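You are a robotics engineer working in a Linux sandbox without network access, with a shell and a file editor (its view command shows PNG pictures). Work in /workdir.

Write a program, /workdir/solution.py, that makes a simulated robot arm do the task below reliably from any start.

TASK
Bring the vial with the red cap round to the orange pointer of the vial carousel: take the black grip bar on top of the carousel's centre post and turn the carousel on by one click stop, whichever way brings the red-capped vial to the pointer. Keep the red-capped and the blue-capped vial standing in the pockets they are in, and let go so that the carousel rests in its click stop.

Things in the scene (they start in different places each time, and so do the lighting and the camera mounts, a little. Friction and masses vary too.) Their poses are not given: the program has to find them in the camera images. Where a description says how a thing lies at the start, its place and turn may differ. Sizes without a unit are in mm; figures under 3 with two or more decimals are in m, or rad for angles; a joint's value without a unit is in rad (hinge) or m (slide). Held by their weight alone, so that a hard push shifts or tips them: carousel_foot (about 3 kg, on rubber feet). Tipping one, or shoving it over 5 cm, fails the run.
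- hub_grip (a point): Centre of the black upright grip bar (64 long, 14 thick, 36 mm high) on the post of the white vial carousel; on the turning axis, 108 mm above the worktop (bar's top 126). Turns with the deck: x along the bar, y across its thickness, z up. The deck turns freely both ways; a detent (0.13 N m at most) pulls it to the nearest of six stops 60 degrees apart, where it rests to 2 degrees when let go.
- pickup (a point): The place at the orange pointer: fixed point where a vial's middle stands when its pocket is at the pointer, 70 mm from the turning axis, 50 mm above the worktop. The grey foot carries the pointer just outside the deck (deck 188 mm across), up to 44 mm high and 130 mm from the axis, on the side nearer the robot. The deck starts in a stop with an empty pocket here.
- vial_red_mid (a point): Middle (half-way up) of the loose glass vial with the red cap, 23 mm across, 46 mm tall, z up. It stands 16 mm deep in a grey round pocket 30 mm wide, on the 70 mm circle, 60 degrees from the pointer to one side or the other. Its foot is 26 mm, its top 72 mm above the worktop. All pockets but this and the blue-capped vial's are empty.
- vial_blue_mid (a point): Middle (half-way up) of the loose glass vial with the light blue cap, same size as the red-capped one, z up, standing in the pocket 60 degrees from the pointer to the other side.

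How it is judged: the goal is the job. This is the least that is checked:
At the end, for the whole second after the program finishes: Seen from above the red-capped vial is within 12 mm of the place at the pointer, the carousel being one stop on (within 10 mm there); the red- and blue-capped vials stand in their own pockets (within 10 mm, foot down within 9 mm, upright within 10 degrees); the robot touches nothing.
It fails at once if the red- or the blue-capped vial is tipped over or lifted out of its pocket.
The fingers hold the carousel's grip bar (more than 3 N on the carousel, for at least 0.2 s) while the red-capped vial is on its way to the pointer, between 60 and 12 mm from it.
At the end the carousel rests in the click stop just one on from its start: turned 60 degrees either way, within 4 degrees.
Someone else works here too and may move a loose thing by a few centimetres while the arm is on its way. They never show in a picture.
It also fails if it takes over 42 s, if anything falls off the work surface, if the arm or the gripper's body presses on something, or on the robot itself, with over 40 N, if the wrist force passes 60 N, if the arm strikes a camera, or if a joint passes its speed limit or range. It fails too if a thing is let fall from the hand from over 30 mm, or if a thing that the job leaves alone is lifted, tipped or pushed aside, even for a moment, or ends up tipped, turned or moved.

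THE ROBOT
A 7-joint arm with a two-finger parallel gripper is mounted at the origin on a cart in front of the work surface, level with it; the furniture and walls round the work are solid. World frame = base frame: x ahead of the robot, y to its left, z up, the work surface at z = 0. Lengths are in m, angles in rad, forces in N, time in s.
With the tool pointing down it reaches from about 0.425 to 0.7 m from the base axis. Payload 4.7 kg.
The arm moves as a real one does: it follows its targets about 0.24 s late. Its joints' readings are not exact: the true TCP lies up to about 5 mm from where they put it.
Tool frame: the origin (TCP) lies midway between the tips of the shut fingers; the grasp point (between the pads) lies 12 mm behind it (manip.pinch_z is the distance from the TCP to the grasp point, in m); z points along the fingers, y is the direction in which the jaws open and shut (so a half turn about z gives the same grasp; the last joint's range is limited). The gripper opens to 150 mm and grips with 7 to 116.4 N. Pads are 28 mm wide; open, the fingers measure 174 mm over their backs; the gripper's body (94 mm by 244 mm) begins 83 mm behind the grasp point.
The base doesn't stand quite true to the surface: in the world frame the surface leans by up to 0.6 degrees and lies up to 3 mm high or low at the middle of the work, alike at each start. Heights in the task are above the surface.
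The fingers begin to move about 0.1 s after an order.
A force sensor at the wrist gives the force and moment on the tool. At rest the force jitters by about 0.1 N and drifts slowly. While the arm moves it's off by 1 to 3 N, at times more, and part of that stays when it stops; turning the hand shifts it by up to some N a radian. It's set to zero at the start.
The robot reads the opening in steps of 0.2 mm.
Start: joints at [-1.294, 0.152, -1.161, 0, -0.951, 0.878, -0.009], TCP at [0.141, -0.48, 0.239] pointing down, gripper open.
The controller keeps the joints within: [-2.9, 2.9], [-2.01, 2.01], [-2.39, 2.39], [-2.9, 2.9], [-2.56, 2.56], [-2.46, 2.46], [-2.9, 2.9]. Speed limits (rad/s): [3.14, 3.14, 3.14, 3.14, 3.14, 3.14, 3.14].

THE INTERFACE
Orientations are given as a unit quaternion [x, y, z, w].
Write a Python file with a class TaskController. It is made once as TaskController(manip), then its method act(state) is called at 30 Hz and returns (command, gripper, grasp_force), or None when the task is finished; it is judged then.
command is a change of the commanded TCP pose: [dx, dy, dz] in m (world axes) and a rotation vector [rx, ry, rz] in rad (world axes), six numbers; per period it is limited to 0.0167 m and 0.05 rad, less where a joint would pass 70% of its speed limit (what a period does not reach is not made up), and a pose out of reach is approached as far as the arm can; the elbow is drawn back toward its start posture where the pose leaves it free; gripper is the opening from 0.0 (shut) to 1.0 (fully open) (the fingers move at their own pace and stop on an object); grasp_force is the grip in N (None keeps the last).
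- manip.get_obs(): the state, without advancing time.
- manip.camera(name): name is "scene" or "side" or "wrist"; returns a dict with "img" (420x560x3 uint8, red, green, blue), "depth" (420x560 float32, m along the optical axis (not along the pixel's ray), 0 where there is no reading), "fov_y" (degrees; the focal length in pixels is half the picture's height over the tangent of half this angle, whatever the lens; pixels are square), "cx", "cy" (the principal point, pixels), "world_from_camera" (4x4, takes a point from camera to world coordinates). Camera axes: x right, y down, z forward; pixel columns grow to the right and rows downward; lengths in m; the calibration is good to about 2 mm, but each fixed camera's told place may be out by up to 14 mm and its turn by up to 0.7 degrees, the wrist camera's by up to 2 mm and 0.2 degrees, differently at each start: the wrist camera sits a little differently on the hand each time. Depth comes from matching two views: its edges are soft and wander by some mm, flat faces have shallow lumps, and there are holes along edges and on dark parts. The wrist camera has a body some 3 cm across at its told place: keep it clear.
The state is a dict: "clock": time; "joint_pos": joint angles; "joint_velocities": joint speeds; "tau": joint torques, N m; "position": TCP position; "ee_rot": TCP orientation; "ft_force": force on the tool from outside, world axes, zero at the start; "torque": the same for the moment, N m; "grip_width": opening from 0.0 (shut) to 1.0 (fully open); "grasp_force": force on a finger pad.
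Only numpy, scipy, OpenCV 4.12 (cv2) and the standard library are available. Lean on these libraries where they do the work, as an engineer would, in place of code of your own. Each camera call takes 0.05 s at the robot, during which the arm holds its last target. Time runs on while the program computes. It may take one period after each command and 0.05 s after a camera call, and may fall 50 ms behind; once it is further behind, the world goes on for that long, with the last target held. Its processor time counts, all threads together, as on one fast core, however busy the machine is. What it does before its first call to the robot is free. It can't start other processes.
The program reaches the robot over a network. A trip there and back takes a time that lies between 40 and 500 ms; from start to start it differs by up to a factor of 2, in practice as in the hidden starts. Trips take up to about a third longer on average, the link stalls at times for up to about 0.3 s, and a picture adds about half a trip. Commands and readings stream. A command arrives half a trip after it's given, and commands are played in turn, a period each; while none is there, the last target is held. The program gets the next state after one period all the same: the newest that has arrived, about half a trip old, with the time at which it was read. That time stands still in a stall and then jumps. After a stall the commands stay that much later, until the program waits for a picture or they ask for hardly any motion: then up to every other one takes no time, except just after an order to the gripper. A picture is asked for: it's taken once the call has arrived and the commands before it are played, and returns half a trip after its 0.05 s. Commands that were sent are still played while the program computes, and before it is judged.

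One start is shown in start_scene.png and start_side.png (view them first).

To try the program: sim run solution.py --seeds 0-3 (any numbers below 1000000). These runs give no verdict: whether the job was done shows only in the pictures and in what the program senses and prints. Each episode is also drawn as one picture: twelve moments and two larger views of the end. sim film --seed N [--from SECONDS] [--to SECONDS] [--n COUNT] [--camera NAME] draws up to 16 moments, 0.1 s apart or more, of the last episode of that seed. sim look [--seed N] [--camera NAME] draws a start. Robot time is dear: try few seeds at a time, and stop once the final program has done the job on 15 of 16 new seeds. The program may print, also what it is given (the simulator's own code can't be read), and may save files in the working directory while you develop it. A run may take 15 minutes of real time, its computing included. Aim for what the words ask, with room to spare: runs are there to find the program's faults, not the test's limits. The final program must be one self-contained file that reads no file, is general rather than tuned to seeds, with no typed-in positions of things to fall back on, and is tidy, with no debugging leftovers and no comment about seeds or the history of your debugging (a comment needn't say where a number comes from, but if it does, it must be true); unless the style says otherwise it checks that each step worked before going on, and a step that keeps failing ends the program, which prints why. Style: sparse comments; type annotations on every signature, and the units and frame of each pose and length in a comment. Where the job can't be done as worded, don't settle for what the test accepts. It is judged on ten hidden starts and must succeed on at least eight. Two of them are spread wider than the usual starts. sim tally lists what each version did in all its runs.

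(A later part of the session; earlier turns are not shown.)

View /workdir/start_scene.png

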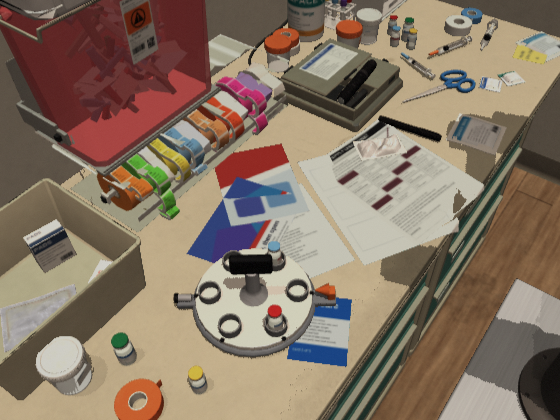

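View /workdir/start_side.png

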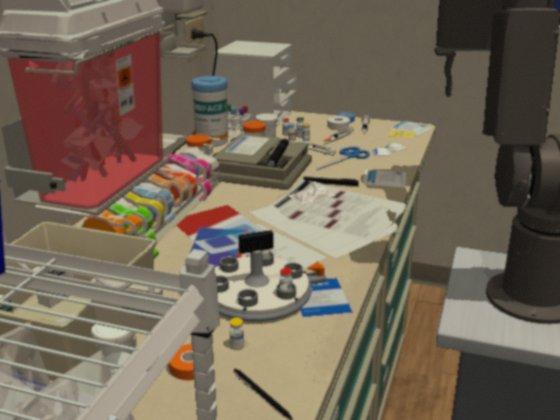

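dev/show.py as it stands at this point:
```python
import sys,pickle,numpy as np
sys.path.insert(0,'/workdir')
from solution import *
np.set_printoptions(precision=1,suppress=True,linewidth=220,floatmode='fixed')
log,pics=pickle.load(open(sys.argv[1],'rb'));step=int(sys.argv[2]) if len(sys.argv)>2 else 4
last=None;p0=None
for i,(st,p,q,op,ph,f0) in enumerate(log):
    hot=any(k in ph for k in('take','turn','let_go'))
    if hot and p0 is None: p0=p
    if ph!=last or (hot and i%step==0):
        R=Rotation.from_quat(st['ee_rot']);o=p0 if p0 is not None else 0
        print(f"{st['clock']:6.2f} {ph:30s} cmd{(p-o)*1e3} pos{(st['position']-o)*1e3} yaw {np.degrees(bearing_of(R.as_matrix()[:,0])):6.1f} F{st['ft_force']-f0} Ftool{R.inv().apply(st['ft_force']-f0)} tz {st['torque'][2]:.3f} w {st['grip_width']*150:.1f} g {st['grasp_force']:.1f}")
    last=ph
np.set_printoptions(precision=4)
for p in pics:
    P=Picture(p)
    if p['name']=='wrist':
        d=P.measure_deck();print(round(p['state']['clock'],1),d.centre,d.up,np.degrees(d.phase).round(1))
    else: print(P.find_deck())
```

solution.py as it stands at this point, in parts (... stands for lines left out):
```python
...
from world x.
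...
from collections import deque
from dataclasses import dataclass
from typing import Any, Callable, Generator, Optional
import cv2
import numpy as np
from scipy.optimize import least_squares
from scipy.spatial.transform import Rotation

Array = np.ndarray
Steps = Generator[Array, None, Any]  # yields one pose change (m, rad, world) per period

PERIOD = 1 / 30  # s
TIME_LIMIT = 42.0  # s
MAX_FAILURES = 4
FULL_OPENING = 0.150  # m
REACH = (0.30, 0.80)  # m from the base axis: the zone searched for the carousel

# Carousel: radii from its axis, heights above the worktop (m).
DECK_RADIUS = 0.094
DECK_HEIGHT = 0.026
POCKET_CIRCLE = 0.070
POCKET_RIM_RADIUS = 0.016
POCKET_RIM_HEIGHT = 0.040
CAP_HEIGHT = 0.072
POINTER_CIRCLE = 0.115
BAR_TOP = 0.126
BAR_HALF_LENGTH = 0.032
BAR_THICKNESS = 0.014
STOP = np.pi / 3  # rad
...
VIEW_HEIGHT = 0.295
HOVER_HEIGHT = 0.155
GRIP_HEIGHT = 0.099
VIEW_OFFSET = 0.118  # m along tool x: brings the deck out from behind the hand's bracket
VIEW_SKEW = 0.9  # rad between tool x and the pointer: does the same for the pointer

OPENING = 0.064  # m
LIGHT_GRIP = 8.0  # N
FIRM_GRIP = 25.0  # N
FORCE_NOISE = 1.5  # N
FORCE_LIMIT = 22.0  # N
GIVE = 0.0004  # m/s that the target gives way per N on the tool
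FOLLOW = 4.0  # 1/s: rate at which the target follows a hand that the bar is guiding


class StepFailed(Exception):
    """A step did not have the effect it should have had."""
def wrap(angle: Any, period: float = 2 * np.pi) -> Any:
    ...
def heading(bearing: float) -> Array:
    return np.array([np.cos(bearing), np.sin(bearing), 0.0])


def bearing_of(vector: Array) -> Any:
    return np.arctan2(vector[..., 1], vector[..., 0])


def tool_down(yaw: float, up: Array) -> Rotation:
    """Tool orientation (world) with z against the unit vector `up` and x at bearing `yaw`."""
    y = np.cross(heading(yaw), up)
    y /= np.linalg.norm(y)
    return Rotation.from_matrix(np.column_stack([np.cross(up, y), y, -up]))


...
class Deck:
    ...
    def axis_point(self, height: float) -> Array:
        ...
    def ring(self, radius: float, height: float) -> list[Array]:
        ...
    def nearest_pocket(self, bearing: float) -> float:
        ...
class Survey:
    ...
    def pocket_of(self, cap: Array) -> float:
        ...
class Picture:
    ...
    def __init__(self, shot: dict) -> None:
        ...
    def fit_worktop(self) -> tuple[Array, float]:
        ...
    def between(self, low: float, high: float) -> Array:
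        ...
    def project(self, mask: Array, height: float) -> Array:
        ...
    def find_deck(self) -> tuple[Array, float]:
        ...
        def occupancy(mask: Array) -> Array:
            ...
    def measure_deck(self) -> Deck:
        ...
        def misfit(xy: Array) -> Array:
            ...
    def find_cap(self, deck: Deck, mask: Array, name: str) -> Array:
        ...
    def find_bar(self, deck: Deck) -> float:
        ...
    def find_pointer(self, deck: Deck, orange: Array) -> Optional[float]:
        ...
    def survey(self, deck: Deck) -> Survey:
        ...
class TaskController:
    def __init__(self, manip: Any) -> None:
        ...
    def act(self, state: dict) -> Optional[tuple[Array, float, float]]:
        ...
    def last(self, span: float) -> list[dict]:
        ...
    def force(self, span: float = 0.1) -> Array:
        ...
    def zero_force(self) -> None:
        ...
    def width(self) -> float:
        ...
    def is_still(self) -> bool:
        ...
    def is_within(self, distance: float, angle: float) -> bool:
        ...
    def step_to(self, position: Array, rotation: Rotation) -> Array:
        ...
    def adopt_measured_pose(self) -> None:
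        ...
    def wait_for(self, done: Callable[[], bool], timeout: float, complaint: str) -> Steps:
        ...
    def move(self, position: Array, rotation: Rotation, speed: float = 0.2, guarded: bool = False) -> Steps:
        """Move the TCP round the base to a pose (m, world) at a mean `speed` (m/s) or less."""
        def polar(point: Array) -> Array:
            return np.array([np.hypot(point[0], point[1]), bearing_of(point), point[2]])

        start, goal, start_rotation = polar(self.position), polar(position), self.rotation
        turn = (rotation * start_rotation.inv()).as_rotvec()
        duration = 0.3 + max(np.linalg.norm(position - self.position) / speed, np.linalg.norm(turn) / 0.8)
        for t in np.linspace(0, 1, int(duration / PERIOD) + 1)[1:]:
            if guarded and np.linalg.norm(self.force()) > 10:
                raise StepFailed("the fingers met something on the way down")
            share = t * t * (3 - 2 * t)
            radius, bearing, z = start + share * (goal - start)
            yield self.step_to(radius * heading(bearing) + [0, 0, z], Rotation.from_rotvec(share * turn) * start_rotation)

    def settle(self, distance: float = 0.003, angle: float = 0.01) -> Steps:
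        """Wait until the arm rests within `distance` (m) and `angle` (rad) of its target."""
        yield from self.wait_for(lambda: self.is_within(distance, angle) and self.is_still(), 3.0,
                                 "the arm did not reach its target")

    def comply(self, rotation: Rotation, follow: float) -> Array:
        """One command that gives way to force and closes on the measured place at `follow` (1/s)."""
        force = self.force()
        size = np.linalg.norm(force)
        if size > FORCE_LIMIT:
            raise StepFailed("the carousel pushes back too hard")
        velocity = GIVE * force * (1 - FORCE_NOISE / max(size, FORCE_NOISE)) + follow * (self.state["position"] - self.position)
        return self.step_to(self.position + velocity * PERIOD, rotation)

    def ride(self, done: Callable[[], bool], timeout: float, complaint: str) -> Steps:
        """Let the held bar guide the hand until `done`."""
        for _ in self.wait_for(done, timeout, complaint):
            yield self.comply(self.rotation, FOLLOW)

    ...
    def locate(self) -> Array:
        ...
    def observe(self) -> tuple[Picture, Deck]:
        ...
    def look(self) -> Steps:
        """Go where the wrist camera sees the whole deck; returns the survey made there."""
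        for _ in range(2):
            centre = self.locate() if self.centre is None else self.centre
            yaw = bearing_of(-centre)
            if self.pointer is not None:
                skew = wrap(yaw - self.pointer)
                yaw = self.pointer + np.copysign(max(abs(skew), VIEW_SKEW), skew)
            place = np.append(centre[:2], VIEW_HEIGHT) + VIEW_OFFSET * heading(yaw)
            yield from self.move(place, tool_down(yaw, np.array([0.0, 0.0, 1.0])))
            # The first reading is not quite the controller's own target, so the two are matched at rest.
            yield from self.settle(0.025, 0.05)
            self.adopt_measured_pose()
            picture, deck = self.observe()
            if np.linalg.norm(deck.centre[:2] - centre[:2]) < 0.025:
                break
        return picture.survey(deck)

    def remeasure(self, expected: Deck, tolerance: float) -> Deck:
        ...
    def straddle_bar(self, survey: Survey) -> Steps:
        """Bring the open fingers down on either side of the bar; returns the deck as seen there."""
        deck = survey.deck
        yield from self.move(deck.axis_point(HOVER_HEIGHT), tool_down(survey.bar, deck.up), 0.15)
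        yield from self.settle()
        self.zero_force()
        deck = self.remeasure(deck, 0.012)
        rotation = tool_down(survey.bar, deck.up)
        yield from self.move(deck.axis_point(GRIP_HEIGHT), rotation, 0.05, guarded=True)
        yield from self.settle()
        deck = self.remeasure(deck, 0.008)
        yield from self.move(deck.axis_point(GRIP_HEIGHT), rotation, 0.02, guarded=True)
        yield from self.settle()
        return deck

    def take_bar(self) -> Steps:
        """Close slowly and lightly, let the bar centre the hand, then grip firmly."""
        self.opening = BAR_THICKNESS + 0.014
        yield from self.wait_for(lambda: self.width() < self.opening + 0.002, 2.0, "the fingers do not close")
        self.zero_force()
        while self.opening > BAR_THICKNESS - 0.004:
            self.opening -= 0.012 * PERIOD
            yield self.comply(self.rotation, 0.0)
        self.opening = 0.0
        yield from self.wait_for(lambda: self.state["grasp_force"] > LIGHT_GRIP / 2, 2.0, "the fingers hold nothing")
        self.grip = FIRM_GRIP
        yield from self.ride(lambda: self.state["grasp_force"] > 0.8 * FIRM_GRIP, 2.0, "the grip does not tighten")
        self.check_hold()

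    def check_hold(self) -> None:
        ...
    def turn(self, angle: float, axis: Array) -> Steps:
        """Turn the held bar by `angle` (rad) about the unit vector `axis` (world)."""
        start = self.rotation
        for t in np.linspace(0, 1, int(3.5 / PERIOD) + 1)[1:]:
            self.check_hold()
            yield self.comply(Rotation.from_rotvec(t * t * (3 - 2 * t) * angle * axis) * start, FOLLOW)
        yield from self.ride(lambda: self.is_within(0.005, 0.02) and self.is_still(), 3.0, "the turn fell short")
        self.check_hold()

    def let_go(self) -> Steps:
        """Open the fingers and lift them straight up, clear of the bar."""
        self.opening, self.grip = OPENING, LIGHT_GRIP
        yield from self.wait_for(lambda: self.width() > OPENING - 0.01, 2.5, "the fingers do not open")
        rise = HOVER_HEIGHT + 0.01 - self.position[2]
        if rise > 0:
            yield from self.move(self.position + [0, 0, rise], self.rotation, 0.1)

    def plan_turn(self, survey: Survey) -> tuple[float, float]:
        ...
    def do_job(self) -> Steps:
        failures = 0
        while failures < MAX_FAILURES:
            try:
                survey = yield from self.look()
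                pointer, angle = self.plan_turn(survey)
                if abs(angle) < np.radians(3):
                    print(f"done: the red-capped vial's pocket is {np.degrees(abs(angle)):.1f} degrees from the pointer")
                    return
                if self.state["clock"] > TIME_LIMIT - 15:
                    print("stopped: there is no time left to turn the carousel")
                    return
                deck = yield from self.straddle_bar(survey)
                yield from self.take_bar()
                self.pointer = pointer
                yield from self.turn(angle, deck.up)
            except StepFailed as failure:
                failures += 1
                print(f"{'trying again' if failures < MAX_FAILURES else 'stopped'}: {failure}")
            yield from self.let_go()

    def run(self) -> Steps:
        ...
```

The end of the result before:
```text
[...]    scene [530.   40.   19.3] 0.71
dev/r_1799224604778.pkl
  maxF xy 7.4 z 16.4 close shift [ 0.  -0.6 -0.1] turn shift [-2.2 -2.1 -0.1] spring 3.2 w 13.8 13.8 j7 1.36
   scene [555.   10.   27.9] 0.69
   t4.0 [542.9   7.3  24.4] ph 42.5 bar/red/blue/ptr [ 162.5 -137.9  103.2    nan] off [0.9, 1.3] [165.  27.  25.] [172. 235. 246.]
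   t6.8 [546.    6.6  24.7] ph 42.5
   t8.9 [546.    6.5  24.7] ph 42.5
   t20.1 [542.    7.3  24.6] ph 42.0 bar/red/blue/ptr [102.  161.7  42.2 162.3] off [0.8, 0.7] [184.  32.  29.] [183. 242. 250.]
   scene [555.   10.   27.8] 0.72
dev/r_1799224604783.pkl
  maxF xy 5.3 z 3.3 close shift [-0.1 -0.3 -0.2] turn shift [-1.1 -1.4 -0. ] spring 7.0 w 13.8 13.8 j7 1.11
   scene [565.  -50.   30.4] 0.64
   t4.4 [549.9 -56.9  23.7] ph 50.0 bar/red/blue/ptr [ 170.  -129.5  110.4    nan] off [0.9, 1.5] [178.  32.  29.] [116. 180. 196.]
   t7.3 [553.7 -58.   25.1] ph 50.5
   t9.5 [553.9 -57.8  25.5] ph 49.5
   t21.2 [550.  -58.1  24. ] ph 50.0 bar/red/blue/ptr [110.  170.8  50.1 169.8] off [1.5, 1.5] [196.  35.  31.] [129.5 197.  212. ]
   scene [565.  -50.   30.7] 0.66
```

```bash
cd /workdir; python3 dev/show.py dev/r_1799224604778.pkl 3 | sed -n '/ turn /,/look/p' | cut -c1-200; python3 dev/show.py dev/r_1799224604783.pkl 4 | sed -n '/ turn /,/look/p' | cut -c1-200
```

```text
 11.42 turn                           cmd[ 0.1 -0.1 -0.0] pos[ 0.2 -0.3 -0.1] yaw  162.6 F[ 0.3  0.1 -0.2] Ftool[-0.2  0.1  0.2] tz 0.006 w 13.8 g 25.0
 11.45 turn                           cmd[ 0.1 -0.2 -0.0] pos[ 0.2 -0.3 -0.1] yaw  162.6 F[ 0.0  0.0 -0.3] Ftool[-0.0  0.0  0.3] tz -0.015 w 13.8 g 25.0
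 11.55 turn                           cmd[ 0.1 -0.2 -0.1] pos[ 0.2 -0.3 -0.1] yaw  162.6 F[ 0.2 -0.2 -0.5] Ftool[-0.2 -0.2  0.5] tz -0.004 w 13.8 g 25.0
 11.65 turn                           cmd[ 0.1 -0.2 -0.1] pos[ 0.2 -0.3 -0.1] yaw  162.6 F[ 0.5 -0.1 -0.3] Ftool[-0.5  0.0  0.3] tz -0.014 w 13.8 g 25.0
 11.75 turn                           cmd[ 0.1 -0.3 -0.1] pos[ 0.2 -0.3 -0.1] yaw  162.6 F[-0.2 -0.2 -0.4] Ftool[ 0.1 -0.3  0.4] tz 0.002 w 13.8 g 25.0
 11.85 turn                           cmd[ 0.2 -0.3 -0.1] pos[ 0.2 -0.3 -0.1] yaw  162.3 F[ 0.1 -0.4  0.0] Ftool[-0.2 -0.3 -0.0] tz 0.041 w 13.8 g 25.0
 11.95 turn                           cmd[ 0.2 -0.3 -0.1] pos[ 0.2 -0.3 -0.1] yaw  161.7 F[-0.1 -0.5 -0.5] Ftool[-0.1 -0.5  0.5] tz 0.068 w 13.8 g 25.0
 12.05 turn                           cmd[ 0.2 -0.3 -0.1] pos[ 0.1 -0.4 -0.1] yaw  160.8 F[ 0.1 -0.2 -0.0] Ftool[-0.2 -0.1  0.0] tz 0.098 w 13.8 g 25.0
 12.15 turn                           cmd[ 0.1 -0.4 -0.1] pos[ 0.1 -0.4 -0.1] yaw  159.8 F[-0.6 -0.4  0.7] Ftool[ 0.4 -0.6 -0.7] tz 0.126 w 13.8 g 25.0
 12.25 turn                           cmd[ 0.1 -0.4 -0.1] pos[ 0.1 -0.5 -0.1] yaw  158.6 F[-0.4 -0.3  0.1] Ftool[ 0.3 -0.5 -0.1] tz 0.151 w 13.8 g 25.0
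 12.34 turn                           cmd[ 0.1 -0.4 -0.1] pos[ 0.1 -0.6 -0.1] yaw  157.3 F[-1.2 -0.4  0.4] Ftool[ 0.9 -0.9 -0.4] tz 0.167 w 13.8 g 25.0
 12.45 turn                           cmd[ 0.1 -0.5 -0.1] pos[ 0.1 -0.6 -0.1] yaw  155.5 F[-1.1 -0.9  0.0] Ftool[ 0.6 -1.3 -0.0] tz 0.221 w 13.8 g 25.0
 12.55 turn                           cmd[ 0.1 -0.6 -0.1] pos[ 0.0 -0.7 -0.1] yaw  153.8 F[-1.4 -1.0 -0.1] Ftool[ 0.9 -1.5  0.1] tz 0.232 w 13.8 g 25.0
 12.65 turn                           cmd[ 0.0 -0.7 -0.1] pos[-0.0 -0.8 -0.1] yaw  151.9 F[-1.5 -1.0  0.6] Ftool[ 0.8 -1.6 -0.6] tz 0.262 w 13.8 g 25.0
 12.75 turn                           cmd[-0.0 -0.7 -0.1] pos[-0.1 -0.9 -0.1] yaw  149.8 F[-1.5 -0.5  0.7] Ftool[ 1.1 -1.2 -0.7] tz 0.279 w 13.8 g 25.0
 12.85 turn                           cmd[-0.1 -0.8 -0.1] pos[-0.1 -1.0 -0.1] yaw  147.6 F[-2.0 -0.6  1.2] Ftool[ 1.4 -1.6 -1.2] tz 0.288 w 13.8 g 25.0
 12.95 turn                           cmd[-0.1 -0.9 -0.1] pos[-0.2 -1.1 -0.1] yaw  145.3 F[-2.6 -0.9  0.9] Ftool[ 1.6 -2.2 -0.9] tz 0.315 w 13.8 g 25.0
 13.05 turn                           cmd[-0.2 -1.0 -0.1] pos[-0.3 -1.2 -0.1] yaw  143.0 F[-3.0 -0.4  1.4] Ftool[ 2.1 -2.1 -1.4] tz 0.289 w 13.8 g 25.0
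 13.15 turn                           cmd[-0.3 -1.1 -0.1] pos[-0.3 -1.3 -0.1] yaw  140.5 F[-3.7 -0.1  1.4] Ftool[ 2.8 -2.4 -1.4] tz 0.277 w 13.8 g 25.0
 13.25 turn                           cmd[-0.4 -1.2 -0.0] pos[-0.4 -1.4 -0.1] yaw  138.0 F[-3.9 -0.1  1.9] Ftool[ 2.9 -2.7 -2.0] tz 0.268 w 13.8 g 25.0
 13.35 turn                           cmd[-0.5 -1.3 -0.0] pos[-0.5 -1.5 -0.1] yaw  135.5 F[-4.4  0.1  2.4] Ftool[ 3.2 -3.0 -2.4] tz 0.246 w 13.8 g 25.0
 13.45 turn                           cmd[-0.7 -1.4  0.0] pos[-0.6 -1.6 -0.1] yaw  132.9 F[-4.0 -0.1  5.3] Ftool[ 2.6 -3.0 -5.3] tz 0.217 w 13.8 g 25.0
 13.55 turn                           cmd[-0.8 -1.5  0.1] pos[-0.7 -1.7 -0.2] yaw  130.3 F[-5.2 -0.5  6.9] Ftool[ 2.9 -4.3 -6.9] tz 0.192 w 13.8 g 25.0
 13.65 turn                           cmd[-0.9 -1.6  0.2] pos[-0.8 -1.8 -0.2] yaw  127.8 F[-5.3 -0.5  7.4] Ftool[ 2.8 -4.5 -7.4] tz 0.146 w 13.8 g 25.0
 13.75 turn                           cmd[-1.1 -1.7  0.3] pos[-0.9 -1.9 -0.2] yaw  125.3 F[-5.2 -0.7  8.6] Ftool[ 2.4 -4.6 -8.6] tz 0.140 w 13.8 g 25.0
 13.85 turn                           cmd[-1.2 -1.8  0.4] pos[-1.0 -2.0 -0.2] yaw  122.8 F[-6.4 -0.1  9.8] Ftool[ 3.3 -5.4 -9.8] tz 0.113 w 13.8 g 25.0
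 13.95 turn                           cmd[-1.4 -1.9  0.5] pos[-1.1 -2.1 -0.2] yaw  120.4 F[-5.5 -0.2  9.9] Ftool[  2.6  -4.8 -10.0] tz 0.090 w 13.8 g 25.0
 14.05 turn                           cmd[-1.5 -2.0  0.6] pos[-1.2 -2.1 -0.2] yaw  118.1 F[-5.9 -0.3 10.3] Ftool[  2.5  -5.4 -10.3] tz 0.085 w 13.8 g 25.0
 14.15 turn                           cmd[-1.6 -2.0  0.6] pos[-1.3 -2.2 -0.2] yaw  115.9 F[-6.9 -0.1 12.1] Ftool[  2.9  -6.3 -12.1] tz 0.079 w 13.8 g 25.0
 14.25 turn                           cmd[-1.8 -2.1  0.7] pos[-1.4 -2.2 -0.2] yaw  113.8 F[-5.9 -0.2 12.2] Ftool[  2.2  -5.5 -12.2] tz 0.085 w 13.8 g 25.0
 14.35 turn                           cmd[-1.9 -2.1  0.8] pos[-1.5 -2.3 -0.2] yaw  111.8 F[-6.6 -0.1 12.8] Ftool[  2.3  -6.2 -12.8] tz 0.086 w 13.8 g 25.0
 14.45 turn                           cmd[-2.0 -2.2  0.8] pos[-1.6 -2.3 -0.2] yaw  110.0 F[-6.9 -0.1 14.2] Ftool[  2.2  -6.5 -14.2] tz 0.077 w 13.8 g 25.0
 14.54 turn                           cmd[-2.1 -2.2  0.9] pos[-1.7 -2.3 -0.2] yaw  108.4 F[-7.2 -0.4 15.5] Ftool[  1.8  -7.0 -15.5] tz 0.084 w 13.8 g 25.0
 14.65 turn                           cmd[-2.2 -2.3  1.0] pos[-1.8 -2.3 -0.2] yaw  106.8 F[-6.9  0.0 15.9] Ftool[  2.0  -6.6 -15.9] tz 0.090 w 13.8 g 25.0
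 14.75 turn                           cmd[-2.3 -2.3  1.1] pos[-1.9 -2.4 -0.2] yaw  105.6 F[-7.0  0.1 14.7] Ftool[  2.0  -6.8 -14.7] tz 0.095 w 13.8 g 25.0
 14.85 turn                           cmd[-2.4 -2.3  1.1] pos[-1.9 -2.4 -0.2] yaw  104.5 F[-6.6 -0.3 14.2] Ftool[  1.3  -6.4 -14.2] tz 0.084 w 13.8 g 25.0
 14.92 turn/ride                      cmd[-2.4 -2.4  1.1] pos[-2.0 -2.4 -0.2] yaw  103.9 F[-6.1 -0.0 13.8] Ftool[  1.4  -5.9 -13.8] tz 0.079 w 13.8 g 25.0
 14.95 turn/ride                      cmd[-2.4 -2.4  1.1] pos[-2.0 -2.4 -0.2] yaw  103.7 F[-6.0 -0.3 13.4] Ftool[  1.1  -5.9 -13.4] tz 0.080 w 13.8 g 25.0
 15.05 turn/ride                      cmd[-2.5 -2.4  1.0] pos[-2.0 -2.4 -0.2] yaw  103.1 F[-6.0  0.1 13.3] Ftool[  1.4  -5.8 -13.3] tz 0.067 w 13.8 g 25.0
 15.15 turn/ride                      cmd[-2.5 -2.4  1.0] pos[-2.0 -2.4 -0.2] yaw  102.7 F[-5.6  0.0 13.0] Ftool[  1.2  -5.5 -13.0] tz 0.046 w 13.8 g 25.0
 15.25 turn/ride                      cmd[-2.5 -2.4  1.0] pos[-2.1 -2.4 -0.2] yaw  102.6 F[-5.9 -0.1 12.9] Ftool[  1.1  -5.8 -12.9] tz 0.045 w 13.8 g 25.0
 15.26 turn/ride                      cmd[-2.5 -2.4  1.0] pos[-2.1 -2.4 -0.2] yaw  102.5 F[-5.7 -0.1 12.8] Ftool[  1.1  -5.6 -12.8] tz 0.037 w 13.8 g 25.0
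 15.42 let_go/wait_for                cmd[-2.5 -2.4  1.0] pos[-2.1 -2.4 -0.2] yaw  102.4 F[-5.0 -0.0 12.5] Ftool[  1.0  -4.9 -12.5] tz 0.036 w 13.8 g 25.0
 15.45 let_go/wait_for                cmd[-2.5 -2.4  1.0] pos[-2.1 -2.4 -0.2] yaw  102.4 F[-5.0 -0.0 12.6] Ftool[  1.0  -4.8 -12.6] tz 0.035 w 13.8 g 25.0
 15.55 let_go/wait_for                cmd[-2.5 -2.4  1.0] pos[-2.1 -2.4 -0.2] yaw  102.4 F[-4.5  0.1 12.2] Ftool[  1.1  -4.3 -12.2] tz 0.036 w 14.0 g 8.0
 15.65 let_go/wait_for                cmd[-2.5 -2.4  1.0] pos[-0.5 -2.4 -1.9] yaw  102.4 F[ 0.9 -0.1 -1.5] Ftool[-0.3  0.9  1.5] tz 0.006 w 20.0 g 0.0
 15.75 let_go/wait_for                cmd[-2.5 -2.4  1.0] pos[ 0.6 -2.4 -1.5] yaw  102.4 F[0.1 0.5 1.2] Ftool[ 0.5  0.2 -1.2] tz 0.008 w 39.7 g 0.0
 15.82 let_go/move                    cmd[-2.5 -2.4  1.2] pos[ 0.2 -2.4 -1.9] yaw  102.4 F[ 0.4  0.0 -1.1] Ftool[-0.1  0.4  1.2] tz 0.007 w 54.1 g 0.0
 15.85 let_go/move                    cmd[-2.5 -2.4  1.9] pos[ 0.0 -2.4 -1.7] yaw  102.4 F[ 0.5 -0.1 -0.5] Ftool[-0.2  0.5  0.5] tz 0.005 w 59.0 g 0.0
 15.95 let_go/move                    cmd[-2.5 -2.4  6.6] pos[ 0.3 -2.4 -0.5] yaw  102.4 F[ 0.5  0.4 -0.4] Ftool[0.3 0.6 0.4] tz -0.001 w 63.4 g 0.0
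 16.05 let_go/move                    cmd[-2.5 -2.4 14.1] pos[-0.5 -2.4  0.3] yaw  102.4 F[ 0.7  0.4 -0.4] Ftool[0.3 0.8 0.4] tz 0.014 w 63.9 g 0.0
 16.15 let_go/move                    cmd[-2.5 -2.4 23.6] pos[-2.8 -2.4  1.1] yaw  102.4 F[ 0.7 -0.1  0.0] Ftool[-0.3  0.7 -0.0] tz 0.016 w 64.1 g 0.0
 16.25 let_go/move                    cmd[-2.5 -2.4 34.1] pos[-6.3 -2.4  2.8] yaw  102.4 F[-0.1 -0.2 -1.8] Ftool[-0.1 -0.1  1.8] tz 0.012 w 64.1 g 0.0
 16.35 let_go/move                    cmd[-2.5 -2.4 44.6] pos[-7.4 -2.4 10.1] yaw  102.4 F[-0.2  0.2  0.2] Ftool[ 0.3 -0.2 -0.2] tz 0.016 w 64.1 g 0.0
 16.44 let_go/move                    cmd[-2.5 -2.4 54.2] pos[-5.0 -2.4 19.4] yaw  102.5 F[ 0.9  0.1 -0.8] Ftool[-0.1  0.9  0.8] tz 0.008 w 64.1 g 0.0
 16.55 let_go/move                    cmd[-2.5 -2.4 61.7] pos[-3.4 -2.1 30.7] yaw  102.5 F[ 0.4  0.1 -1.3] Ftool[-0.0  0.4  1.3] tz 0.013 w 64.1 g 0.0
 16.65 let_go/move                    cmd[-2.5 -2.4 66.3] pos[-2.8 -1.9 40.9] yaw  102.5 F[-0.1  0.4  0.0] Ftool[ 0.4  0.0 -0.0] tz 0.004 w 64.1 g 0.0
 16.74 look/move                      cmd[-2.6 -2.4 67.4] pos[-2.4 -1.8 49.4] yaw  102.5 F[0.7 0.5 0.1] Ftool[ 0.4  0.8 -0.1] tz 0.008 w 64.1 g 0.0
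 12.12 turn                           cmd[-0.0 -0.1 -0.3] pos[-0.1 -0.2 -0.6] yaw  169.9 F[-0.1  0.3  0.1] Ftool[ 0.2  0.2 -0.1] tz 0.022 w 13.8 g 25.0
 12.18 turn                           cmd[-0.1 -0.1 -0.4] pos[-0.1 -0.2 -0.6] yaw  169.9 F[-0.1  0.3  0.3] Ftool[ 0.1  0.3 -0.3] tz 0.023 w 13.8 g 25.0
 12.22 turn                           cmd[-0.1 -0.2 -0.4] pos[-0.1 -0.2 -0.6] yaw  169.9 F[-0.1  0.4 -0.8] Ftool[0.2 0.3 0.8] tz 0.025 w 13.8 g 25.0
 12.44 turn                           cmd[-0.1 -0.2 -0.5] pos[-0.1 -0.2 -0.5] yaw  169.9 F[-0.1  0.2 -2.0] Ftool[0.2 0.1 2.0] tz 0.034 w 13.8 g 25.0
 12.57 turn                           cmd[-0.1 -0.2 -0.5] pos[-0.1 -0.2 -0.5] yaw  169.9 F[-0.4 -0.3 -2.3] Ftool[ 0.4 -0.4  2.3] tz 0.027 w 13.8 g 25.0
 12.72 turn                           cmd[-0.1 -0.2 -0.6] pos[-0.1 -0.2 -0.5] yaw  169.9 F[-0.3  0.2 -2.4] Ftool[0.3 0.2 2.4] tz 0.073 w 13.8 g 25.0
 12.85 turn                           cmd[-0.1 -0.2 -0.6] pos[-0.1 -0.2 -0.5] yaw  168.9 F[-0.7 -0.2 -2.6] Ftool[ 0.7 -0.3  2.6] tz 0.111 w 13.8 g 25.0
 12.98 turn                           cmd[-0.1 -0.2 -0.6] pos[-0.1 -0.3 -0.5] yaw  167.5 F[-0.3 -0.5 -2.7] Ftool[ 0.2 -0.5  2.7] tz 0.151 w 13.8 g 25.0
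 13.12 turn                           cmd[-0.1 -0.3 -0.6] pos[-0.1 -0.3 -0.5] yaw  165.8 F[ 0.0 -0.5 -2.4] Ftool[-0.1 -0.5  2.4] tz 0.203 w 13.8 g 25.0
 13.25 turn                           cmd[-0.1 -0.3 -0.6] pos[-0.1 -0.4 -0.5] yaw  163.8 F[-0.4 -0.7 -3.3] Ftool[ 0.2 -0.8  3.3] tz 0.214 w 13.8 g 25.0
 13.38 turn                           cmd[-0.1 -0.4 -0.7] pos[-0.1 -0.4 -0.5] yaw  161.5 F[-0.3 -0.7 -2.6] Ftool[ 0.1 -0.7  2.6] tz 0.251 w 13.8 g 25.0
 13.51 turn                           cmd[-0.1 -0.4 -0.7] pos[-0.2 -0.5 -0.5] yaw  159.1 F[-0.3  0.1 -3.0] Ftool[ 0.3 -0.1  3.0] tz 0.292 w 13.8 g 25.0
 13.65 turn                           cmd[-0.2 -0.5 -0.7] pos[-0.2 -0.6 -0.5] yaw  156.1 F[-0.0 -0.7 -2.8] Ftool[-0.2 -0.6  2.8] tz 0.308 w 13.8 g 25.0
 13.78 turn                           cmd[-0.2 -0.6 -0.7] pos[-0.2 -0.7 -0.5] yaw  153.1 F[-0.2 -0.7 -2.2] Ftool[-0.2 -0.7  2.2] tz 0.323 w 13.8 g 25.0
 13.91 turn                           cmd[-0.2 -0.7 -0.6] pos[-0.3 -0.8 -0.5] yaw  150.1 F[-0.4 -0.8 -2.5] Ftool[-0.1 -0.9  2.5] tz 0.310 w 13.8 g 25.0
 14.05 turn                           cmd[-0.3 -0.8 -0.6] pos[-0.3 -0.9 -0.5] yaw  146.6 F[-0.1 -0.6 -2.6] Ftool[-0.2 -0.5  2.6] tz 0.293 w 13.8 g 25.0
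 14.18 turn                           cmd[-0.3 -0.8 -0.6] pos[-0.4 -1.0 -0.5] yaw  143.5 F[ 0.1 -0.1 -2.1] Ftool[-0.2  0.0  2.1] tz 0.271 w 13.8 g 25.0
 14.31 turn                           cmd[-0.4 -0.9 -0.6] pos[-0.5 -1.0 -0.5] yaw  140.0 F[-0.6  0.4 -2.1] Ftool[ 0.7 -0.1  2.1] tz 0.229 w 13.8 g 25.0
 14.44 turn                           cmd[-0.5 -1.0 -0.6] pos[-0.5 -1.1 -0.5] yaw  136.6 F[-0.8  0.7 -2.6] Ftool[ 1.1 -0.1  2.6] tz 0.181 w 13.8 g 25.0
 14.57 turn                           cmd[-0.5 -1.1 -0.6] pos[-0.6 -1.2 -0.5] yaw  133.2 F[-0.9 -0.3 -1.9] Ftool[ 0.4 -0.9  1.9] tz 0.146 w 13.8 g 25.0
 14.71 turn                           cmd[-0.6 -1.2 -0.6] pos[-0.7 -1.3 -0.6] yaw  129.9 F[-0.3 -0.4 -1.6] Ftool[-0.1 -0.5  1.6] tz 0.107 w 13.8 g 25.0
 14.85 turn                           cmd[-0.7 -1.2 -0.6] pos[-0.8 -1.3 -0.6] yaw  126.6 F[-1.9  0.0 -1.5] Ftool[ 1.1 -1.5  1.5] tz 0.079 w 13.8 g 25.0
 14.97 turn                           cmd[-0.8 -1.3 -0.6] pos[-0.8 -1.4 -0.6] yaw  123.7 F[-2.3  0.4 -1.0] Ftool[ 1.6 -1.7  1.0] tz 0.061 w 13.8 g 25.0
 15.12 turn                           cmd[-0.8 -1.4 -0.6] pos[-0.9 -1.5 -0.6] yaw  120.8 F[-1.9  0.3 -0.7] Ftool[ 1.3 -1.5  0.7] tz 0.071 w 13.8 g 25.0
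 15.25 turn                           cmd[-0.9 -1.4 -0.6] pos[-1.0 -1.5 -0.6] yaw  118.2 F[-2.3  0.4 -0.8] Ftool[ 1.5 -1.9  0.8] tz 0.065 w 13.8 g 25.0
 15.38 turn                           cmd[-1.0 -1.4 -0.6] pos[-1.0 -1.5 -0.6] yaw  116.1 F[-2.7  0.7 -0.5] Ftool[ 1.8 -2.1  0.5] tz 0.070 w 13.8 g 25.0
 15.52 turn                           cmd[-1.1 -1.5 -0.6] pos[-1.1 -1.6 -0.6] yaw  114.0 F[-3.1 -0.1 -0.0] Ftool[ 1.2 -2.9  0.0] tz 0.071 w 13.8 g 25.0
 15.61 turn/ride                      cmd[-1.2 -1.5 -0.6] pos[-1.1 -1.6 -0.6] yaw  112.9 F[-3.1  1.1 -0.4] Ftool[ 2.2 -2.4  0.4] tz 0.071 w 13.8 g 25.1
 15.63 turn/ride                      cmd[-1.2 -1.5 -0.6] pos[-1.1 -1.6 -0.6] yaw  112.6 F[-2.9  1.0 -0.2] Ftool[ 2.1 -2.3  0.2] tz 0.070 w 13.8 g 25.1
 15.78 turn/ride                      cmd[-1.2 -1.5 -0.6] pos[-1.2 -1.6 -0.6] yaw  111.3 F[-3.3  0.5 -0.4] Ftool[ 1.6 -2.9  0.4] tz 0.065 w 13.8 g 25.1
 15.92 turn/ride                      cmd[-1.3 -1.5 -0.6] pos[-1.2 -1.6 -0.6] yaw  110.6 F[-4.3  0.5  0.6] Ftool[ 2.0 -3.8 -0.6] tz 0.057 w 13.8 g 25.1
 16.05 turn/ride                      cmd[-1.4 -1.6 -0.6] pos[-1.2 -1.6 -0.6] yaw  110.2 F[-5.0  0.5  1.1] Ftool[ 2.2 -4.5 -1.1] tz 0.030 w 13.8 g 25.1
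 16.18 turn/ride                      cmd[-1.4 -1.6 -0.5] pos[-1.2 -1.6 -0.6] yaw  110.1 F[-5.1  0.6  1.2] Ftool[ 2.3 -4.5 -1.2] tz 0.040 w 13.8 g 25.1
 16.28 let_go/wait_for                cmd[-1.4 -1.6 -0.5] pos[-1.2 -1.6 -0.6] yaw  110.0 F[-5.0  0.6  1.2] Ftool[ 2.3 -4.5 -1.2] tz 0.037 w 13.8 g 25.1
 16.32 let_go/wait_for                cmd[-1.4 -1.6 -0.5] pos[-1.2 -1.6 -0.6] yaw  110.0 F[-4.9  0.7  1.0] Ftool[ 2.3 -4.4 -1.0] tz 0.029 w 13.8 g 25.1
 16.44 let_go/wait_for                cmd[-1.4 -1.6 -0.5] pos[-1.2 -1.7 -0.6] yaw  110.0 F[-4.7  0.8  1.3] Ftool[ 2.4 -4.1 -1.3] tz 0.002 w 14.0 g 8.0
 16.58 let_go/wait_for                cmd[-1.4 -1.6 -0.5] pos[ 3.7 -2.2 -0.1] yaw  109.9 F[ 1.8  0.2 -0.6] Ftool[-0.4  1.8  0.6] tz 0.013 w 24.4 g 0.0
 16.72 let_go/wait_for                cmd[-1.4 -1.6 -0.5] pos[ 4.1 -2.2 -0.3] yaw  109.9 F[ 1.2 -0.1 -0.1] Ftool[-0.5  1.1  0.1] tz 0.004 w 52.2 g 0.0
 16.74 let_go/move                    cmd[-1.4 -1.6 -0.3] pos[ 3.5 -2.2 -0.2] yaw  109.9 F[ 1.1 -0.1 -0.2] Ftool[-0.5  0.9  0.2] tz -0.005 w 57.0 g 0.0
 16.84 let_go/move                    cmd[-1.4 -1.6  3.0] pos[ 2.4 -2.0 -0.4] yaw  109.9 F[ 0.9  0.3 -0.5] Ftool[-0.0  0.9  0.5] tz 0.003 w 63.2 g 0.0
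 16.98 let_go/move                    cmd[-1.4 -1.6 12.0] pos[ 2.3 -2.1 -0.3] yaw  110.0 F[ 0.8  0.1 -0.5] Ftool[-0.2  0.8  0.5] tz 0.000 w 63.9 g 0.0
 17.05 let_go/move                    cmd[-1.4 -1.6 24.4] pos[ 2.4 -2.0  0.1] yaw  110.0 F[ 0.5  0.0 -0.3] Ftool[-0.1  0.4  0.3] tz 0.012 w 63.9 g 0.0
 17.25 let_go/move                    cmd[-1.4 -1.6 38.2] pos[-1.0 -1.7  2.9] yaw  110.0 F[ 0.5  0.5 -0.8] Ftool[0.3 0.7 0.8] tz -0.003 w 64.1 g 0.0
 17.38 let_go/move                    cmd[-1.4 -1.6 51.2] pos[-3.0 -1.4  8.3] yaw  110.0 F[ 0.6  1.0 -0.9] Ftool[0.7 0.9 0.9] tz 0.008 w 64.1 g 0.0
 17.52 let_go/move                    cmd[-1.4 -1.6 61.2] pos[-2.0 -1.5 17.0] yaw  110.0 F[ 1.6  0.6 -1.0] Ftool[-0.0  1.7  1.0] tz 0.002 w 64.1 g 0.0
 17.65 let_go/move                    cmd[-1.4 -1.6 66.3] pos[-1.3 -1.6 29.0] yaw  110.0 F[ 0.3  0.3 -1.0] Ftool[0.2 0.4 1.0] tz 0.000 w 64.1 g 0.0
 17.72 look/move                      cmd[-1.5 -1.6 66.6] pos[-1.0 -1.7 35.4] yaw  110.0 F[ 1.6  0.2 -0.4] Ftool[-0.3  1.6  0.4] tz 0.003 w 64.1 g 0.0
```

```bash
cd /workdir; cat > dev/tilt.py <<'E'
import sys,pickle,numpy as np
from scipy.spatial.transform import Rotation
np.set_printoptions(precision=1,suppress=True,linewidth=220,floatmode='fixed')
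log,pics=pickle.load(open(sys.argv[1],'rb'))
h=[l for l in log if l[4].startswith(('take','turn','let_go'))]
q0=h[0][0]['joint_pos'];t0=h[0][0]['tau']
for st,p,q,op,ph,f0 in h[::8]:
    print(f"{st['clock']:.2f} {ph:18s}",'zmeas',1e3*Rotation.from_quat(st['ee_rot']).as_matrix()[:2,2],'zcmd',1e3*Rotation.from_quat(q).as_matrix()[:2,2],'dq',1e3*(st['joint_pos']-q0)[:6],'dtau',(st['tau']-t0)[:6],'F',st['ft_force']-f0,'M',10*st['torque'])
E
python3 dev/tilt.py dev/r_1799224604778.pkl
```

```text
9.38 take_bar/wait_for  zmeas [ 4.8 -3.3] zcmd [ 4.4 -3.2] dq [0.0 0.0 0.0 0.0 0.0 0.0] dtau [0.0 0.0 0.0 0.0 0.0 0.0] F [-0.2  0.3  0.4] M [-0.7 -0.1 -0.2]
9.64 take_bar/wait_for  zmeas [ 4.9 -3.3] zcmd [ 4.4 -3.2] dq [-0.0  0.0 -0.0  0.0  0.1  0.0] dtau [ 0.0  0.0  0.0  0.0 -0.0  0.1] F [0.0 0.0 0.4] M [-0.8 -0.0 -0.1]
9.92 take_bar           zmeas [ 5.0 -3.3] zcmd [ 4.4 -3.2] dq [ 0.0  0.0 -0.0 -0.0  0.2  0.0] dtau [ 0.0 -0.0 -0.0  0.0 -0.0  0.1] F [0.0 0.1 0.0] M [-0.7 -0.1 -0.2]
10.18 take_bar           zmeas [ 5.0 -3.3] zcmd [ 4.4 -3.2] dq [ 0.0  0.0 -0.1  0.0  0.3  0.0] dtau [ 0.1 -0.1 -0.0  0.0 -0.0  0.3] F [0.4 0.1 0.0] M [-0.7 -0.1 -0.1]
10.45 take_bar           zmeas [ 5.1 -3.3] zcmd [ 4.4 -3.2] dq [ 0.0  0.0 -0.1  0.0  0.4  0.0] dtau [ 0.1 -0.2 -0.0  0.0 -0.0  0.4] F [ 0.2  0.1 -0.1] M [-0.7 -0.1 -0.2]
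10.71 take_bar           zmeas [ 5.1 -3.3] zcmd [ 4.4 -3.2] dq [ 0.0  0.0 -0.1  0.0  0.4  0.0] dtau [ 0.1 -0.4 -0.0  0.1  0.0  0.6] F [-0.0  0.1  0.1] M [-0.8 -0.1 -0.1]
10.98 take_bar           zmeas [ 5.1 -3.3] zcmd [ 4.4 -3.2] dq [ 0.0  0.0 -0.2  0.0  0.5  0.0] dtau [ 0.1 -0.7 -0.0  0.1 -0.0  0.8] F [0.2 0.2 0.1] M [-0.7 -0.1 -0.1]
11.25 take_bar           zmeas [ 4.8 -2.9] zcmd [ 4.4 -3.2] dq [-1.4  0.1 -0.2  0.3  0.5  0.3] dtau [ 1.1 -0.9 -0.0 -0.2  0.0  0.9] F [-0.1 -0.2 -0.2] M [-0.7 -0.4 -0.0]
11.52 turn               zmeas [ 4.8 -2.9] zcmd [ 4.4 -3.2] dq [-1.4  0.1 -0.2  0.4  0.5  0.3] dtau [ 3.6 -1.1  0.0 -0.2  0.1  1.0] F [ 0.1 -0.0 -0.4] M [-0.1 -0.4 -0.1]
11.78 turn               zmeas [ 4.8 -2.9] zcmd [ 4.4 -3.2] dq [-1.4  0.1 -0.2  0.4  0.5  0.3] dtau [ 5.4 -0.2  0.4 -0.4  0.3  1.1] F [ 0.0 -0.1 -0.4] M [-0.0 -0.5  0.1]
12.05 turn               zmeas [ 4.8 -3.0] zcmd [ 4.4 -3.2] dq [-1.5  0.0 -0.2  0.3  0.5  0.3] dtau [ 7.1  0.8  0.8 -0.7  0.6  1.3] F [ 0.1 -0.2 -0.0] M [-0.9 -0.1  1.0]
12.32 turn               zmeas [ 4.6 -3.0] zcmd [ 4.5 -3.1] dq [-1.8  0.0 -0.3  0.3  0.8  0.7] dtau [ 9.0  1.7  1.2 -0.9  0.4  1.3] F [-1.4 -0.2  0.3] M [-1.0  2.0  1.6]
12.58 turn               zmeas [ 4.4 -3.0] zcmd [ 4.6 -3.1] dq [-2.2  0.0 -0.3  0.3  0.7  0.8] dtau [ 8.0  1.9  1.2 -1.1  0.5  1.2] F [-1.5 -0.7  0.5] M [-1.5  3.0  2.4]
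12.85 turn               zmeas [ 4.1 -3.0] zcmd [ 4.6 -3.1] dq [-2.6 -0.0 -0.3  0.3  0.5  1.0] dtau [ 7.7  1.2  0.8 -1.1  0.5  1.2] F [-2.0 -0.6  1.2] M [-1.5  4.7  2.9]
13.12 turn               zmeas [ 3.6 -3.0] zcmd [ 4.7 -3.2] dq [-3.1 -0.1 -0.3  0.3  0.4  1.3] dtau [ 7.0 -0.2 -0.0 -1.2  0.4  1.1] F [-3.2 -0.2  1.1] M [-1.2  6.6  3.0]
13.38 turn               zmeas [ 3.2 -3.0] zcmd [ 4.8 -3.2] dq [-3.7 -0.2 -0.6  0.3  0.2  1.5] dtau [ 6.3 -2.3  0.1 -1.2  0.3  1.0] F [-4.5 -0.4  3.7] M [-0.7  8.6  2.3]
13.65 turn               zmeas [ 2.7 -3.0] zcmd [ 4.8 -3.2] dq [-4.1 -0.4 -0.9  0.3  0.2  1.8] dtau [ 5.5 -5.1 -0.8 -1.2  0.1  0.9] F [-5.3 -0.5  7.4] M [-0.5 11.0  1.5]
13.92 turn               zmeas [ 2.1 -3.0] zcmd [ 4.9 -3.2] dq [-4.5 -0.6 -1.2  0.3  0.1  2.3] dtau [ 4.8 -8.7 -1.4 -1.3 -0.2  0.6] F [-5.8 -0.1 10.0] M [-0.2 12.2  0.9]
14.18 turn               zmeas [ 1.5 -3.0] zcmd [ 4.9 -3.3] dq [-4.8 -0.8 -1.4  0.3  0.1  2.8] dtau [  4.2 -12.5  -2.0  -1.3  -0.6   0.4] F [-6.8  0.6 12.2] M [ 0.2 13.0  0.8]
14.45 turn               zmeas [ 0.9 -3.0] zcmd [ 4.9 -3.3] dq [-5.0 -0.9 -1.6  0.3  0.0  3.2] dtau [  3.7 -16.0  -2.6  -1.4  -1.0   0.3] F [-6.9 -0.1 14.2] M [ 0.2 14.0  0.8]
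14.72 turn               zmeas [ 0.5 -3.0] zcmd [ 5.0 -3.3] dq [-5.1 -1.1 -1.8  0.3  0.0  3.6] dtau [  3.3 -17.3  -3.2  -1.4  -1.3   0.2] F [-7.1 -0.0 16.2] M [ 0.1 15.0  1.0]
14.98 turn/ride          zmeas [ 0.9 -3.0] zcmd [ 5.0 -3.3] dq [-5.2 -1.9 -2.8  0.3  0.2  3.2] dtau [  3.0 -18.2  -2.7  -1.4  -1.5   0.2] F [-5.9  0.2 13.5] M [ 0.2 12.1  0.7]
15.25 turn/ride          zmeas [ 1.1 -3.0] zcmd [ 5.0 -3.3] dq [-5.2 -2.4 -3.4  0.3  0.3  3.0] dtau [  2.8 -18.4  -2.7  -1.4  -1.7   0.1] F [-5.9 -0.1 12.9] M [ 0.5 10.3  0.4]
15.52 let_go/wait_for    zmeas [ 1.1 -3.0] zcmd [ 5.0 -3.3] dq [-5.2 -2.5 -3.7  0.3  0.4  2.9] dtau [  2.8 -18.6  -2.8  -1.4  -1.7   0.0] F [-5.1 -0.0 12.5] M [-0.7 10.5  0.3]
15.78 let_go/wait_for    zmeas [ 9.0 -2.9] zcmd [ 5.0 -3.3] dq [-5.2 -2.0 -6.7  0.4  1.1 -7.8] dtau [  3.8 -25.9  -0.5  -1.8  -2.7   1.2] F [ 1.6  0.3 -0.9] M [-0.3 -1.6  0.1]
16.05 let_go/move        zmeas [ 8.7 -2.9] zcmd [ 5.0 -3.3] dq [-5.2 -6.1 -6.9  0.4  0.6 -4.0] dtau [  6.0 -26.1   2.3  -2.4  -4.5   2.3] F [ 0.7  0.4 -0.4] M [-0.2 -0.7  0.1]
16.32 let_go/move        zmeas [-7.4 -3.0] zcmd [ 5.0 -3.3] dq [ -5.3 -12.4   2.1   0.4  -8.3  18.4] dtau [  8.2 -27.5  21.7  -3.1  -4.2   2.2] F [ 0.3 -0.0 -1.3] M [-0.3 -0.2  0.1]
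16.58 let_go/move        zmeas [ 3.1 -2.9] zcmd [ 5.0 -3.3] dq [ -4.5 -23.3  51.8   0.4 -22.4  54.5] dtau [  7.7 -25.1  20.0  -3.8  -4.3   2.3] F [ 1.0  1.1 -2.0] M [-0.2 -0.5  0.0]
```

```bash
cd /workdir; python3 - <<'E'
s=open('solution.py').read()
def rep(a,b):
    global s
    assert s.count(a)==1,a
    s=s.replace(a,b)
a=s.index("    def comply(");b=s.index("    def ride(")
s=s[:a]+'''    def comply(self, follow: float, spin: float = 0.0) -> Array:
        """One command that gives way to force, closes on the measured place and tilt at the rate
        `follow` (1/s), and turns the downward tool by `spin` (rad, anticlockwise from above)."""
        force = self.force()
        size = np.linalg.norm(force)
        if size > FORCE_LIMIT:
            raise StepFailed("the carousel pushes back too hard")
        velocity = GIVE * force * (1 - FORCE_NOISE / max(size, FORCE_NOISE))
        velocity += follow * (self.state["position"] - self.position)
        tilt = np.cross(self.rotation.apply(Z), Rotation.from_quat(self.state["ee_rot"]).apply(Z))
        rotation = Rotation.from_rotvec(follow * tilt * PERIOD) * self.rotation * Rotation.from_rotvec(-spin * Z)
        return self.step_to(self.position + velocity * PERIOD, rotation)

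'''+s[b:]
rep("self.comply(self.rotation, FOLLOW)","self.comply(FOLLOW)")
rep("self.comply(self.rotation, 0.0)","self.comply(0.0)")
a=s.index("    def turn(");b=s.index("        yield from self.ride(lambda: self.is_within")
s=s[:a]+'''    def turn(self, angle: float) -> Steps:
        """Turn the held bar by `angle` (rad, anticlockwise from above)."""
        for spin in np.diff(angle * ease(3.5), prepend=0.0):
            self.check_hold()
            yield self.comply(FOLLOW, spin)
'''+s[b:]
rep('''        for t in np.linspace(0, 1, int(duration / PERIOD) + 1)[1:]:
''','''        for share in ease(duration):
''')
rep("            share = t * t * (3 - 2 * t)\n","")
rep('''def tool_down(''','''def ease(duration: float) -> Array:
    """The share of a smooth motion lasting `duration` (s) that is done after each period."""
    t = np.linspace(0, 1, int(duration / PERIOD) + 1)[1:]
    return t * t * (3 - 2 * t)


def tool_down(''')
rep("PERIOD = 1 / 30","Z = np.array([0.0, 0.0, 1.0])\nPERIOD = 1 / 30")
rep("tool_down(yaw, np.array([0.0, 0.0, 1.0]))","tool_down(yaw, Z)")
rep("radius * heading(bearing) + [0, 0, z]","radius * heading(bearing) + z * Z")
rep("self.position + [0, 0, rise]","self.position + rise * Z")
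rep("deck = yield from self.straddle_bar(survey)","yield from self.straddle_bar(survey)")
rep("self.turn(angle, deck.up)","self.turn(angle)")
rep('''; returns the deck as seen there."""''','''."""''')
rep('''        yield from self.settle()
        return deck
''','''        yield from self.settle()
''')
rep("FORCE_LIMIT = 22.0","FORCE_LIMIT = 25.0")
open('solution.py','w').write(s)
E
cat solution.py dev/wrap_tail.py > dev/logged.py; sim run dev/logged.py --seeds 5,6,9,10 | tee dev/out.txt; python3 dev/summ.py $(grep -o '/workdir/dev/r_.*pkl' dev/out.txt)
```

```text
seed 5: ran (21.83 s, 0.12 s of it while the program computed)
  peaks (forces smoothed over 0.04 s; joint_speed as a share of its limit): {'wrist_N': 13.07, 'joint_speed': 0.36}
  printed:
    done: the red-capped vial's pocket is 0.0 degrees from the pointer
    /workdir/dev/r_1799224735585.pkl
seed 6: ran (22.57 s, 0.06 s of it while the program computed)
  peaks (forces smoothed over 0.04 s; joint_speed as a share of its limit): {'wrist_N': 6.41, 'joint_speed': 0.37}
  printed:
    done: the red-capped vial's pocket is 0.0 degrees from the pointer
    /workdir/dev/r_1799224733049.pkl
seed 9: ran (20.32 s, 0.21 s of it while the program computed)
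  peaks (forces smoothed over 0.04 s; joint_speed as a share of its limit): {'wrist_N': 4.55, 'joint_speed': 0.2}
  printed:
    done: the red-capped vial's pocket is 0.5 degrees from the pointer
    /workdir/dev/r_1799224730840.pkl
seed 10: ran (20.37 s, 0.18 s of it while the program computed)
  peaks (forces smoothed over 0.04 s; joint_speed as a share of its limit): {'wrist_N': 7.01, 'joint_speed': 0.21}
  printed:
    done: the red-capped vial's pocket is 0.0 degrees from the pointer
    /workdir/dev/r_1799224733480.pkl
seed 5 drawn, picture: /workdir/pics/film_16_5.png
seed 6 drawn, picture: /workdir/pics/film_16_6.png
seed 9 drawn, picture: /workdir/pics/film_16_9.png
seed 10 drawn, picture: /workdir/pics/film_16_10.png
4 run
/workdir/dev/r_1799224735585.pkl
  maxF xy 7.4 z 8.7 close shift [-0.1 -0.5 -0.2] turn shift [-2.  -1.9 -0.1] spring 4.2 w 13.8 13.8 j7 1.36
   scene [555.   10.   27.9] 0.69
   t4.0 [542.9   7.3  24.4] ph 42.5 bar/red/blue/ptr [ 162.5 -137.9  103.2    nan] off [0.9, 1.3] [165.  27.  25.] [172. 235. 246.]
   t6.7 [545.9   6.5  24.7] ph 42.5
   t8.9 [545.9   6.6  24.7] ph 42.5
   t20.2 [541.9   7.   24.5] ph 42.5 bar/red/blue/ptr [102.5 161.3  42.4 162.1] off [1.8, 0.2] [184.  32.  29.] [184. 242. 250.]
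   scene [555.   10.   28.1] 0.73
/workdir/dev/r_1799224733049.pkl
  maxF xy 4.2 z 2.0 close shift [ 0.2 -0.7  0.3] turn shift [-1.3 -1.6 -0. ] spring 4.7 w 13.8 13.8 j7 1.11
   scene [565.  -50.   30.4] 0.64
   t4.3 [550.5 -56.3  23.7] ph 50.0 bar/red/blue/ptr [ 170.  -129.3  111.4    nan] off [0.9, 2.3] [178.  32.  29.] [116. 180. 196.]
   t7.0 [553.6 -57.7  25.1] ph 50.0
   t9.2 [554.  -57.7  25.5] ph 49.5
   t20.8 [550.1 -58.5  24. ] ph 50.0 bar/red/blue/ptr [110.  170.3  50.6 169.6] off [0.9, 1.3] [196.  35.  31.] [129. 197. 212.]
   scene [565.  -50.   30.8] 0.68
/workdir/dev/r_1799224730840.pkl
  maxF xy 2.1 z 1.9 close shift [-0.1 -0.2  0. ] turn shift [-0.3 -2.1 -0. ] spring 1.9 w 13.8 13.8 j7 0.72
   scene [515.   40.   24.3] 0.64
   t4.0 [515.2  32.7  22.9] ph 22.0 bar/red/blue/ptr [-158.   -97.   142.8 -157. ] off [1.3, 1.2] [188.  61.  60.] [124. 176. 201.]
   t6.6 [519.   32.5  24. ] ph 22.5
   t8.8 [519.1  32.8  24.3] ph 22.0
   t18.6 [514.7  32.7  23.1] ph 21.5 bar/red/blue/ptr [ 141.5 -156.5   82.1 -157.2] off [2.9, 0.9] [199.  67.  63.] [134. 189. 214.]
   scene [515.   40.   24.2] 0.67
/workdir/dev/r_1799224733480.pkl
  maxF xy 4.1 z 3.1 close shift [-1.3 -2.3 -0.2] turn shift [ 0.1 -0.  -0. ] spring 5.3 w 13.8 13.8 j7 0.61
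   scene [490.  65.  28.] 0.77
   t4.1 [483.3  58.5  20.6] ph 31.5 bar/red/blue/ptr [ 151.5   91.1 -147.4  151.7] off [1.4, 1.3] [206.  37.  32.] [ 64.  97. 111.]
   t6.7 [488.4  58.   21.8] ph 31.5
   t8.8 [488.8  57.8  22.1] ph 31.5
   t18.8 [483.3  56.9  20.8] ph 31.5 bar/red/blue/ptr [-148.5  150.5  -88.8  151.3] off [2.0, 0.4] [117.  20.  18.] [ 64.  99. 112.]
   scene [490.  65.  28.] 0.72
```

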